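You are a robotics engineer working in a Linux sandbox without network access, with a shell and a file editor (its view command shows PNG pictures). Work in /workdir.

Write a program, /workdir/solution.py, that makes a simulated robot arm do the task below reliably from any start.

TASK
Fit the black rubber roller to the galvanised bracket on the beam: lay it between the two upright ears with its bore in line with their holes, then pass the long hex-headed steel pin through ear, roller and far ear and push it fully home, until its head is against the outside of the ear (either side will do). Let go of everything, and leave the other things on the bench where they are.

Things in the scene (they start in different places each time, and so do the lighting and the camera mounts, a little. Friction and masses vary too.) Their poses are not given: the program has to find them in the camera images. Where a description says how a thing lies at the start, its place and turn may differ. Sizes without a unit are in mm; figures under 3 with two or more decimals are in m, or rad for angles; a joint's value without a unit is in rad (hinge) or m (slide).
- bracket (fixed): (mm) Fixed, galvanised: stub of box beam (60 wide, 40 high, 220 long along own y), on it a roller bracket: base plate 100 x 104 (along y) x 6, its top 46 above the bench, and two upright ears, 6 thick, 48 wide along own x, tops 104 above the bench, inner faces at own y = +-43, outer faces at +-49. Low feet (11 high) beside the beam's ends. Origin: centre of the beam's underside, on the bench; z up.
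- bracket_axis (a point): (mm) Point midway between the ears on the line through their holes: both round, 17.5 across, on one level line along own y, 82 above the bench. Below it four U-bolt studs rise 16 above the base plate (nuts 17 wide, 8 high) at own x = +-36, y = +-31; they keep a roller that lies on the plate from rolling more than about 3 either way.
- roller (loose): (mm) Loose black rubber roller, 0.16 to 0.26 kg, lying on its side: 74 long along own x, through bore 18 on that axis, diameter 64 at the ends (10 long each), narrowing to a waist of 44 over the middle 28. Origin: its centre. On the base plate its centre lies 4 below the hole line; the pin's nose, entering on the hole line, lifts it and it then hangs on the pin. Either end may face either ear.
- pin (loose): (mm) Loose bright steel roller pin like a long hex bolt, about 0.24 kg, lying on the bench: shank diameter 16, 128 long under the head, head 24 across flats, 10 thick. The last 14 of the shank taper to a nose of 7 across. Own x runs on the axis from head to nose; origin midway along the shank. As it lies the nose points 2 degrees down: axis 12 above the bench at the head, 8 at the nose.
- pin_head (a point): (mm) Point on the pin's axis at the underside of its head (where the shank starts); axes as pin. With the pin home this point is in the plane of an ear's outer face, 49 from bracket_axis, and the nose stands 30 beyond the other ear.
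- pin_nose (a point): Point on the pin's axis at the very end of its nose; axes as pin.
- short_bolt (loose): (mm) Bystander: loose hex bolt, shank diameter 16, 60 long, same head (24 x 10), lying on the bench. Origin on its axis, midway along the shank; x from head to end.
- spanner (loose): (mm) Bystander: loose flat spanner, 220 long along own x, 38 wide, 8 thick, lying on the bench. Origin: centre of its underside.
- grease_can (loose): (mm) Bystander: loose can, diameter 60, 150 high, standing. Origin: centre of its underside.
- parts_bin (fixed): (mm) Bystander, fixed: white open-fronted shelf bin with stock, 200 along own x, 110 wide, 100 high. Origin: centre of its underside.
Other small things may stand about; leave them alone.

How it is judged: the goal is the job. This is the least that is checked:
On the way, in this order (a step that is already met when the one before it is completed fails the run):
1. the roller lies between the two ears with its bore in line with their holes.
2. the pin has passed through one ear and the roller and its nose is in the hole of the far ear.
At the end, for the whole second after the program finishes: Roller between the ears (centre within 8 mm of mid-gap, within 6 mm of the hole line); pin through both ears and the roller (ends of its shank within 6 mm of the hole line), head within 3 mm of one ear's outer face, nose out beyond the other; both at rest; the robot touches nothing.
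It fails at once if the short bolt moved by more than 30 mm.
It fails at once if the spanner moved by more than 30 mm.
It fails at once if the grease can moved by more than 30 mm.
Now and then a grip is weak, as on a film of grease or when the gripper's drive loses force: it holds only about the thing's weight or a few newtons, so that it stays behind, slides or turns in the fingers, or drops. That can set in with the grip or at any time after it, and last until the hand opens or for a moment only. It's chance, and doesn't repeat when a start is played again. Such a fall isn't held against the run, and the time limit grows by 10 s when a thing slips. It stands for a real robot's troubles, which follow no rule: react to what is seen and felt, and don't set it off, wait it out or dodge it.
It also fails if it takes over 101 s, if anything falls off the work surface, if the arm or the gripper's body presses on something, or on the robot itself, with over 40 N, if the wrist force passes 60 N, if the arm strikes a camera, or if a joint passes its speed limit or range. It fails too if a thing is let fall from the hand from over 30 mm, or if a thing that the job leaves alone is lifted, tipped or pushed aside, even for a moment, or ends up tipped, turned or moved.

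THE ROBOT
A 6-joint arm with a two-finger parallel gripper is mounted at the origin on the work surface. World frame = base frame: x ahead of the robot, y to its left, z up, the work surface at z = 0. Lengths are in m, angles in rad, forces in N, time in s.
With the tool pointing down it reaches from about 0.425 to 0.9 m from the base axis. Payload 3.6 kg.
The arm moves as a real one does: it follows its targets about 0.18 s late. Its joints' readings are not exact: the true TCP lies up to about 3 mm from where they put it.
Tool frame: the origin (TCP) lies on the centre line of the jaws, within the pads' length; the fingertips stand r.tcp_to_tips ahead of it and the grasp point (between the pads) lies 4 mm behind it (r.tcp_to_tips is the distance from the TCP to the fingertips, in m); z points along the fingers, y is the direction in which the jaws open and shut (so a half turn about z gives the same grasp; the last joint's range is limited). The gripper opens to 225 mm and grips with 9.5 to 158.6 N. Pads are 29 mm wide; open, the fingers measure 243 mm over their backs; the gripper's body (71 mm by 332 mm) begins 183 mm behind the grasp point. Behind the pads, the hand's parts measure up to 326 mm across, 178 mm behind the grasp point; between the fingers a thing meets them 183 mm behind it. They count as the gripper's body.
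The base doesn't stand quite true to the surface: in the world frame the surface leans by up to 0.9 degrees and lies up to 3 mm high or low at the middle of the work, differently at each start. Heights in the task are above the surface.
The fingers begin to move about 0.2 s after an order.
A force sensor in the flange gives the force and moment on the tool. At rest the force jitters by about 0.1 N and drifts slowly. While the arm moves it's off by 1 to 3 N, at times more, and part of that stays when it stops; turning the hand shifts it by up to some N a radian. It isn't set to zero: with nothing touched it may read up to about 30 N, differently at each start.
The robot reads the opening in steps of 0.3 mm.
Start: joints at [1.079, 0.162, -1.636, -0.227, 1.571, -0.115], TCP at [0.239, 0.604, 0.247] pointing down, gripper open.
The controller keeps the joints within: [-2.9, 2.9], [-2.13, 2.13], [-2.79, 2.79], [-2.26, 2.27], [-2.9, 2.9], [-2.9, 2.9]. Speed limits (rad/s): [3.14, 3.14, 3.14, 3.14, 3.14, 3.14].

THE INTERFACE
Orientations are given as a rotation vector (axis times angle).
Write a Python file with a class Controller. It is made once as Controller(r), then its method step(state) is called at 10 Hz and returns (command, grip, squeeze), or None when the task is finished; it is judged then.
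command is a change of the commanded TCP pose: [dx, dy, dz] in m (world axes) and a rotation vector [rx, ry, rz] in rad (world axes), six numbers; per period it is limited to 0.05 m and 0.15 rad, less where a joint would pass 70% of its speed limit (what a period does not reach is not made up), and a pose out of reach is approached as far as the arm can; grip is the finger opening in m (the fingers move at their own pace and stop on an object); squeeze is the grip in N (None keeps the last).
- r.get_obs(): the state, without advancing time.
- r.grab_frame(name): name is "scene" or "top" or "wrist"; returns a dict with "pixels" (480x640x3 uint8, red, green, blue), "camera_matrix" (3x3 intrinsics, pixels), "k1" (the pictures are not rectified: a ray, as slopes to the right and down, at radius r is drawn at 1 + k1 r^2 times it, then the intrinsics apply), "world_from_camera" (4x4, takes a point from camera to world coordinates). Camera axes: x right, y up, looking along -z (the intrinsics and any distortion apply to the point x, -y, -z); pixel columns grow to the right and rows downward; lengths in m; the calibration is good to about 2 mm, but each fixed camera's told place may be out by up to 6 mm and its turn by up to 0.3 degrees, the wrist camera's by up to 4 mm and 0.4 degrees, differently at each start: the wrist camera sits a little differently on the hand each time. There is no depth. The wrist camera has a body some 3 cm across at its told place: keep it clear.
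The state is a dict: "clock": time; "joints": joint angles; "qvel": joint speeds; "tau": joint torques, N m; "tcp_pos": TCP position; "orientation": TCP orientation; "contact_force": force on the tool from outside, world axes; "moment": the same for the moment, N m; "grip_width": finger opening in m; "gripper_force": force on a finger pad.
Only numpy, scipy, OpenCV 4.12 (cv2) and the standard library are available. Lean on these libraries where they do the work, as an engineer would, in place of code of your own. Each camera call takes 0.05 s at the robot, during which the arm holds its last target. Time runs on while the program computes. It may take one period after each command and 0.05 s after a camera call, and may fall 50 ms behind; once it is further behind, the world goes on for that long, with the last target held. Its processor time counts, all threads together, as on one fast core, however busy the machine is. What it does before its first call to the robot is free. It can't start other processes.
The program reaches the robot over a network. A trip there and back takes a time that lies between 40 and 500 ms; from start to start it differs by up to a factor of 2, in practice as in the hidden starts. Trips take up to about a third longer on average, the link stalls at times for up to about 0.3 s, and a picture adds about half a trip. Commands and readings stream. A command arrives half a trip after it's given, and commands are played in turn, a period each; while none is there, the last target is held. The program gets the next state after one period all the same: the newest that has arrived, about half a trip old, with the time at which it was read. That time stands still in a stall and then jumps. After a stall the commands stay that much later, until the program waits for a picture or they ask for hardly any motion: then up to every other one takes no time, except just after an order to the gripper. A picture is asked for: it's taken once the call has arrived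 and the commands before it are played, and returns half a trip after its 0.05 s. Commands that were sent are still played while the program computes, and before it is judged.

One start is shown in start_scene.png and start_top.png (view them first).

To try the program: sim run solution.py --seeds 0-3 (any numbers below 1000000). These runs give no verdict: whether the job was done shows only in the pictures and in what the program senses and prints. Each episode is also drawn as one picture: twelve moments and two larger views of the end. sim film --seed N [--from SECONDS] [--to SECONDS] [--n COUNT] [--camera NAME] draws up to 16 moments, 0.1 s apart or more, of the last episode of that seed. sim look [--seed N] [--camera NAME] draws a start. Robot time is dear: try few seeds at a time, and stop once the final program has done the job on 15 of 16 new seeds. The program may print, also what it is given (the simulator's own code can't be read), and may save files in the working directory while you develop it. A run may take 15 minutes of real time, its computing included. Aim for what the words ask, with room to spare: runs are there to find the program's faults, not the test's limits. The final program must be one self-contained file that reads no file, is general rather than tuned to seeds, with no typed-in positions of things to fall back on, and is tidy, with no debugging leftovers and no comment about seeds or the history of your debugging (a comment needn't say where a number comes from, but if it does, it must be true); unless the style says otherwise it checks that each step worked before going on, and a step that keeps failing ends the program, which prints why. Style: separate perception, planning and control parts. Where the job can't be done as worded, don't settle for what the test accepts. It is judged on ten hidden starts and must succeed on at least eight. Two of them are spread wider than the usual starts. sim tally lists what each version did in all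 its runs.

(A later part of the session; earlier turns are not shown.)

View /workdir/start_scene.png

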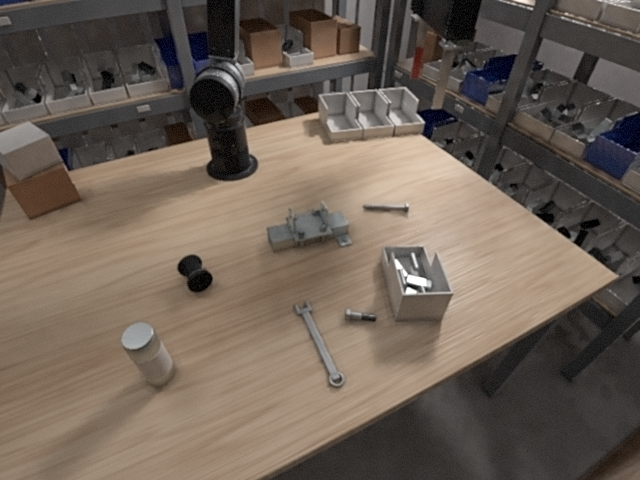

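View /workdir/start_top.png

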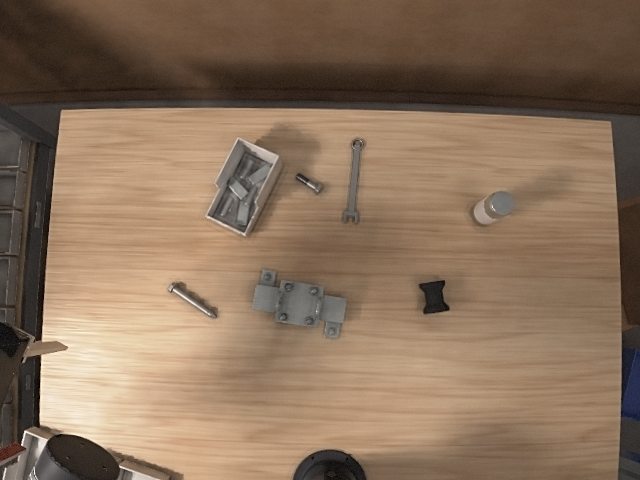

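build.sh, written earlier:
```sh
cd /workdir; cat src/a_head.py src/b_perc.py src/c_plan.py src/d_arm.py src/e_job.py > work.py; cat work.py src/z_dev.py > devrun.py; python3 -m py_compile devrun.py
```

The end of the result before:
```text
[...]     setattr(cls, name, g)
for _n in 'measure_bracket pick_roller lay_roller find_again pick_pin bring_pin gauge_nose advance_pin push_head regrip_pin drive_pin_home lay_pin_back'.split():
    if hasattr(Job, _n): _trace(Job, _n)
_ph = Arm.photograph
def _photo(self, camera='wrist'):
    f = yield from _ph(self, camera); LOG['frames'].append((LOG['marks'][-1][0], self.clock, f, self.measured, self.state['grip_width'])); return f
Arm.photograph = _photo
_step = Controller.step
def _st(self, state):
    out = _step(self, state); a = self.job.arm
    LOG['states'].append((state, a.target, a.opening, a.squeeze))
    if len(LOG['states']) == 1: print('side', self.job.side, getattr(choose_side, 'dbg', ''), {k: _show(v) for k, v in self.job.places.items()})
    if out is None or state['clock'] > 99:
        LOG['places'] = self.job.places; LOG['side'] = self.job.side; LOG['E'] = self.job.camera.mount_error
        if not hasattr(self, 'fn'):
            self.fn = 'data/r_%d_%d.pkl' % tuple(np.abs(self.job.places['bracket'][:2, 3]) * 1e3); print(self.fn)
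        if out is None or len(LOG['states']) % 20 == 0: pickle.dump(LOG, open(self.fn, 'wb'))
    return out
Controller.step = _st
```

```bash
cd /workdir && cat mkinj.py; ls -lt *.py | head -20; for f in inj*.py; do echo $f; grep -n "^INJ" $f; done; python3 gf.py data/r_* | tail -40; sim tally | tail -20
```

```text
import sys
# fault injection: stage, delay after the stage starts, duration, opening, squeeze
base=open('devrun.py').read()
open(sys.argv[1],'w').write(base+'''
FAULTS=%s
_st2=Controller.step; _started={}
def _inj(self,state):
    out=_st2(self,state)
    if out is None: return None
    c,g,q=out
    for k,(stage,delay,dur,op,sq) in enumerate(FAULTS):
        t=[m[1] for m in LOG['marks'] if m[0]==stage]
        if t and delay<=state['clock']-t[0]<delay+dur and g==0: g=op; q=sq or q
    return c,g,q
Controller.step=_inj
'''%sys.argv[2])
-rw-r--r-- 1 agent agent 60343 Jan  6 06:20 inj2.py
-rw-r--r-- 1 agent agent 59946 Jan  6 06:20 devrun.py
-rw-r--r-- 1 agent agent 57543 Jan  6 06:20 work.py
-rw-r--r-- 1 agent agent 60632 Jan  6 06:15 inj1.py
-rw-r--r-- 1 agent agent   543 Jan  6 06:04 mkinj.py
-rw-r--r-- 1 agent agent   763 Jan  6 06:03 gf.py
-rw-r--r-- 1 agent agent   599 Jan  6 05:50 t5.py
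-rw-r--r-- 1 agent agent   607 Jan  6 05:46 vs.py
-rw-r--r-- 1 agent agent   442 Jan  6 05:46 vf.py
-rw-r--r-- 1 agent agent  1157 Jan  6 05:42 dev.py
-rw-r--r-- 1 agent agent  1408 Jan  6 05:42 t3.py
-rw-r--r-- 1 agent agent  1422 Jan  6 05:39 t4.py
-rw-r--r-- 1 agent agent 26505 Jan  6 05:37 probe3.py
-rw-r--r-- 1 agent agent  2516 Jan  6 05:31 t2.py
-rw-r--r-- 1 agent agent   887 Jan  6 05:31 t1.py
-rw-r--r-- 1 agent agent  3300 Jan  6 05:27 probe2.py
-rw-r--r-- 1 agent agent   759 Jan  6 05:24 probe.py
inj1.py
inj2.py
data/r_432_166.pkl w43 13.1-23.5 gf 101..101 | w15 34.5-58.2 gf 70..70
data/r_447_76.pkl w43 15.8-24.9 gf 97..97 | w15 35.5-36.3 gf 18..70 LOW +0.1..+0.7 | w15 46.1-70.2 gf 70..70 | w11 76.2-76.2 gf 91..91 | w15 88.8-99.9 gf 70..70
data/r_513_1.pkl w43 15.2-24.5 gf 96..96 | w15 34.5-38.6 gf 14..70 LOW +3.6..+3.6 | w15 48.2-70.1 gf 70..70
data/r_513_116.pkl w43 15.4-23.4 gf 75..76 | w15 35.8-59.0 gf 70..70
data/r_557_132.pkl w43 28.1-35.5 gf 95..95 | w15 46.6-67.2 gf 70..70 | w15 69.7-74.1 gf 17..70 LOW +0.2..+4.3 | w15 81.4-88.5 gf 70..72
data/r_578_1.pkl w43 14.4-22.2 gf 35..95 LOW +5.6..+6.1 | w15 32.3-55.6 gf 2..70 LOW +23.1..+23.2 | w14 65.2-67.8 gf 72..99 | w14 75.3-77.9 gf 69..70
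data/r_599_67.pkl w43 15.3-23.0 gf 76..76 | w15 33.7-56.0 gf 70..70
data/r_617_68.pkl w43 15.0-23.5 gf 16..136 LOW +2.6..+4.3 | w15 34.5-56.9 gf 70..70
data/r_621_39.pkl w43 15.2-23.6 gf 82..82 | w15 49.2-73.5 gf 40..40
data/r_623_41.pkl w43 15.9-25.2 gf 109..109 | w15 36.5-37.5 gf 19..70 LOW +0.8..+0.9 | w15 47.1-73.5 gf 70..70
data/r_626_50.pkl w43 15.6-23.9 gf 46..94 LOW +0.2..+8.2 | w15 34.0-34.8 gf 21..70 LOW +0.1..+0.7 | w15 44.5-67.9 gf 32..70 LOW +3.3..+3.3 | w15 75.8-98.8 gf 70..70
data/r_629_70.pkl w43 16.1-25.7 gf 91..91 | w15 37.3-41.9 gf 70..70 | w15 51.0-73.2 gf 70..70
data/r_643_75.pkl w43 14.5-23.1 gf 90..91 | w15 35.3-55.7 gf 70..70
data/r_645_74.pkl w43 13.9-22.1 gf 52..97 LOW +5.2..+8.0
data/r_645_75.pkl w43 14.5-22.6 gf 79..80
data/r_646_74.pkl w43 14.7-23.0 gf 86..86
data/r_655_125.pkl w43 17.3-27.5 gf 100..100 | w15 37.6-53.1 gf 25..70 LOW +3.7..+3.7 | w15 60.9-84.4 gf 70..70
data/r_660_37.pkl w43 14.5-22.7 gf 94..94 | w15 36.0-60.4 gf 70..70
versions 1-3: 8 runs
version 4, devrun.py: 2 runs, on seeds 1-2; peak wrist force 13 N, highest fall 0 mm, largest shift of a thing to be left alone 0 mm
version 5, devrun.py: 2 runs, on seeds 1-2; peak wrist force 38 N, highest fall 1 mm, largest shift of a thing to be left alone 0 mm
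version 6, devrun.py: 2 runs, on seeds 1-2; peak wrist force 12 N, highest fall 2 mm, largest shift of a thing to be left alone 0 mm
version 7, devrun.py: 3 runs, on seeds 1,3-4; peak wrist force 40 N, highest fall 1 mm, largest shift of a thing to be left alone 0 mm
version 8, devrun.py: 6 runs, on seeds 5-10; peak wrist force 30 N, highest fall 3 mm, largest shift of a thing to be left alone 0 mm
version 9, inj1.py: 2 runs, on seeds 11-12; peak wrist force 63 N, highest fall 2 mm, largest shift of a thing to be left alone 0 mm
version 10, inj2.py: 2 runs, on seeds 13-14; peak wrist force 20 N, highest fall 135 mm, largest shift of a thing to be left alone 0 mm
version 11, inj1.py: 2 runs, on seeds 11,15; peak wrist force 67 N, highest fall 1 mm, largest shift of a thing to be left alone 0 mm
version 12, inj2.py: 1 runs, on seeds 12; peak wrist force 34 N, highest fall 1 mm, largest shift of a thing to be left alone 0 mm
version 13, inj2.py: 1 runs, on seeds 12; peak wrist force 29 N, highest fall 2 mm, largest shift of a thing to be left alone 0 mm
version 14, inj1.py: 1 runs, on seeds 15; peak wrist force 20 N, highest fall 1 mm, largest shift of a thing to be left alone 0 mm
version 15, inj2.py: 1 runs, on seeds 10; peak wrist force 56 N, highest fall 2 mm, largest shift of a thing to be left alone 0 mm
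The program as it stands hasn't run.
```

```bash
cd /workdir && grep -n "^FAULTS" inj*.py && python3 - <<'E'
import re
p='src/e_job.py'; s=open(p).read()
s=s.replace("PIN_SQUEEZE = 70.0\n","PIN_SQUEEZE = 70.0\nREGRIP_SQUEEZE = 20.0  # light, so that a pin caught in the ear slips before the forces grow\n")
s=s.replace("""SHANK_DIAMETER + 2 * MM, PIN_SQUEEZE)
        yield from arm.follow(path_in""","""SHANK_DIAMETER + 2 * MM, REGRIP_SQUEEZE)
        yield from arm.follow(path_in""")
open(p,'w').write(s)
p='src/c_plan.py'; s=open(p).read()
s=s.replace("else -22)","else -19)")
open(p,'w').write(s)
E
sh build.sh; python3 vs.py data/r_578_1.pkl 64 80 h | awk 'NR%3==0'
```

```text
inj1.py:1324:FAULTS=[('pick_roller',0,10.5,0.062,None)]
inj2.py:1327:FAULTS=[('advance_pin',5.5,8,0.02,None)]
64.28 [-55.3   0.1 -25.6] [ 0.1 -0.1 -0. ] [ 0.1 -0.3 -0. ] w 44.0/44 gf 0.0/100
64.58 [-55.1   0.  -25.6] [-0.1 -0.  -0. ] [ 0.2 -0.7  0.3] w 44.0/0 gf 0.0/70
64.88 [-55.2  -0.  -25.7] [-0.  0.  0.] [-0.2 -1.8  0.5] w 24.9/0 gf 3.6/70
65.17 [-54.9   0.  -25.7] [-0.5 -0.   0.3] [ 0.2 -0.7 -4.2] w 13.9/0 gf 99.2/70
65.48 [-54.9   0.  -25.7] [-2.  -0.   4.1] [ 0.2 -0.5 -4.3] w 13.9/0 gf 99.2/70
65.78 [-57.8  -0.1 -24.2] [-1.7  0.1  9.2] [-1.3 -0.3 -2.5] w 13.9/0 gf 97.6/70
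66.08 [-58.6  -0.  -17.3] [-3.6  0.   9.1] [ 0.3 -0.4 -2.4] w 13.9/0 gf 97.8/70
66.38 [-60.9   0.  -10.3] [-3.2 -0.   7.1] [-0.6 -0.3 -5. ] w 13.9/0 gf 96.0/70
66.68 [-62.5  -1.7  -6.6] [-2.1  1.7  4.6] [ -1.9   6.8 -28.4] w 14.1/0 gf 74.9/70
66.97 [-63.1  -2.4  -5.5] [-1.5  2.4  3.5] [ -4.1  11.7 -39. ] w 13.9/0 gf 71.9/70
67.28 [-63.1  -2.5  -5.4] [-1.5  2.5  3.4] [ -4.1  12.3 -39.4] w 13.9/0 gf 71.9/70
67.58 [-63.1  -2.5  -5.4] [-1.4  2.5  3.4] [ -4.1  12.3 -39.3] w 13.9/0 gf 71.9/70
67.88 [-63.1  -2.5  -5.4] [-1.4  2.5  3.4] [ -4.1  12.4 -39.3] w 13.9/44 gf 71.9/100
68.18 [-63.9  -1.1  -3.4] [-0.7  1.1  1.4] [-1.4 -0.1  0.2] w 19.9/44 gf 0.0/100
68.47 [-64.2  -0.4  -2. ] [-7.7  0.4 -2.8] [ 0.2 -0.5 -0.1] w 43.8/44 gf 0.0/100
68.78 [-66.7   0.9  -0.8] [-30.   -0.9 -13.5] [ 1.2 -0.3  1.8] w 44.0/44 gf 0.0/100
69.08 [-89.1   0.5 -10.5] [-22.5  -0.5  -9.5] [-0.8  0.4  0. ] w 44.0/44 gf 0.0/100
69.38 [-108.3   -0.   -18.7] [-3.3  0.  -1.3] [-0.5 -0.5 -0.8] w 44.0/44 gf 0.0/100
69.67 [-111.4    0.1  -19.9] [-0.2 -0.1 -0.1] [ 0.2 -0.1  0.4] w 44.0/0 gf 0.0/70
69.98 [-111.4    0.1  -20. ] [-0.1 -0.1 -0. ] [ 0.5 -0.2  0.4] w 44.0/0 gf 0.0/70
70.28 [-111.7   -0.   -20. ] [0.1 0.  0. ] [ 0.8 -0.1  0.8] w 12.7/0 gf 0.0/70
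70.58 [-111.6   -0.   -20. ] [1.7 0.  0. ] [ 0.5 -0.   0.2] w 0.6/0 gf 0.0/70
70.88 [-111.7   -0.   -20. ] [6.5 0.  0. ] [0.4 0.1 0.3] w 0.6/0 gf 0.0/70
71.17 [-109.7    1.8  -19.5] [ 6.4 -1.8 -0.5] [-2.4  1.   0.8] w 0.6/0 gf 0.8/70
71.48 [-104.9    0.   -20.7] [ 6.3 -0.   0.7] [-2.1 -0.3 -0. ] w 0.6/0 gf 0.8/70
71.78 [-100.1    0.1  -20. ] [ 6.2 -0.1 -0. ] [-1.8 -0.2  1.1] w 0.6/0 gf 0.9/70
72.08 [-97.5  -0.2 -19.5] [-2.1  0.2 -0.5] [-11.9  -0.1   0.6] w 0.6/0 gf 5.9/70
72.38 [-96.7  -0.3 -19.2] [-8.9  0.3 -0.8] [-10.9   0.3   1.4] w 0.6/44 gf 5.4/100
72.68 [-103.2    0.6  -18.2] [-2.3 -0.6 -1.8] [-0.  -0.6  0. ] w 0.6/44 gf 0.0/100
72.97 [-105.3    0.1  -19.7] [-0.3 -0.1 -0.3] [-0.2  0.1 -0.1] w 31.9/44 gf 0.0/100
73.28 [-105.4    0.   -20. ] [14.2 -0.  -1. ] [ 0.5 -0.6  0.4] w 44.0/44 gf 0.0/100
73.58 [-96.6  -0.  -20.9] [31.8  0.  -1.9] [ 0.7 -0.5  1.1] w 44.0/44 gf 0.0/100
73.88 [-72.2  -0.3 -23. ] [21.6  0.3 -0.8] [-0.4  0.8  0.8] w 44.0/44 gf 0.0/100
74.18 [-53.6  -0.3 -24. ] [3.1 0.3 0.2] [-0.6 -0.4  0.3] w 44.0/44 gf 0.0/100
74.47 [-50.6   0.  -23.7] [ 0.1 -0.  -0. ] [ 0.2 -0.3 -0.2] w 44.0/44 gf 0.0/100
74.78 [-50.5   0.1 -23.7] [-0.1 -0.1 -0. ] [ 0.2 -0.3 -0.1] w 44.0/0 gf 0.0/70
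75.08 [-50.5   0.  -23.8] [-0. -0. -0.] [ 0.  -1.2  0.3] w 24.9/0 gf 0.2/70
75.38 [-50.3  -0.1 -23.8] [-0.6  0.1  1.1] [-0.1 -2.7  0.7] w 14.1/0 gf 69.2/70
75.67 [-51.2  -0.2 -24.1] [-1.6  0.2  6. ] [-0.5 -2.6  3.5] w 14.1/0 gf 69.1/70
75.97 [-53.3  -0.1 -20.6] [-2.2  0.1  8.8] [-0.9 -4.2  1.8] w 14.1/0 gf 69.8/70
76.28 [-54.3  -0.  -14.2] [-3.6  0.   8.4] [-0.  -1.7 -1.2] w 14.1/0 gf 69.9/70
76.58 [-56.   -1.7 -10. ] [-3.5  1.7  7.7] [ -2.5   6.2 -24.5] w 13.9/0 gf 70.1/70
76.88 [-57.3  -3.6  -8.2] [-2.2  3.6  6.2] [ -5.6  17.7 -49.3] w 14.1/0 gf 70.2/70
77.17 [-57.6  -3.5  -7.2] [-1.9  3.5  5.2] [ -5.9  20.8 -51.2] w 14.1/0 gf 70.1/70
77.47 [-57.6  -3.6  -7.3] [-1.9  3.6  5.3] [ -5.9  21.4 -51.7] w 14.1/0 gf 70.1/70
77.78 [-57.7  -3.6  -7.2] [-1.9  3.6  5.2] [ -5.9  21.4 -51.7] w 14.1/0 gf 70.1/70
78.08 [-57.7  -3.6  -7.3] [-1.9  3.6  5.3] [ -6.2  22.7 -50.9] w 13.6/44 gf 100.1/100
78.38 [-58.3  -1.4  -3.5] [-1.2  1.4  1.5] [-0.7 -0.1 -0.6] w 32.7/44 gf 0.0/100
78.67 [-58.7  -1.3  -3.1] [-15.8   1.3  -4.6] [-0.3 -0.7 -0.3] w 44.0/44 gf 0.0/100
78.97 [-67.4   1.5  -2.1] [-31.8  -1.5 -15. ] [-0.3 -0.8  1. ] w 44.0/44 gf 0.0/100
79.28 [-91.8   0.3 -13.8] [-14.8  -0.3  -6.2] [-0.4  0.4  0. ] w 44.0/44 gf 0.0/100
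79.58 [-105.5   -0.   -19.6] [-1.   0.  -0.4] [ 0.1 -0.2  0.2] w 44.0/44 gf 0.0/100
79.88 [-106.4    0.1  -19.9] [-0.2 -0.1 -0.1] [ 0.2 -0.6  0.3] w 44.0/0 gf 0.0/70
```

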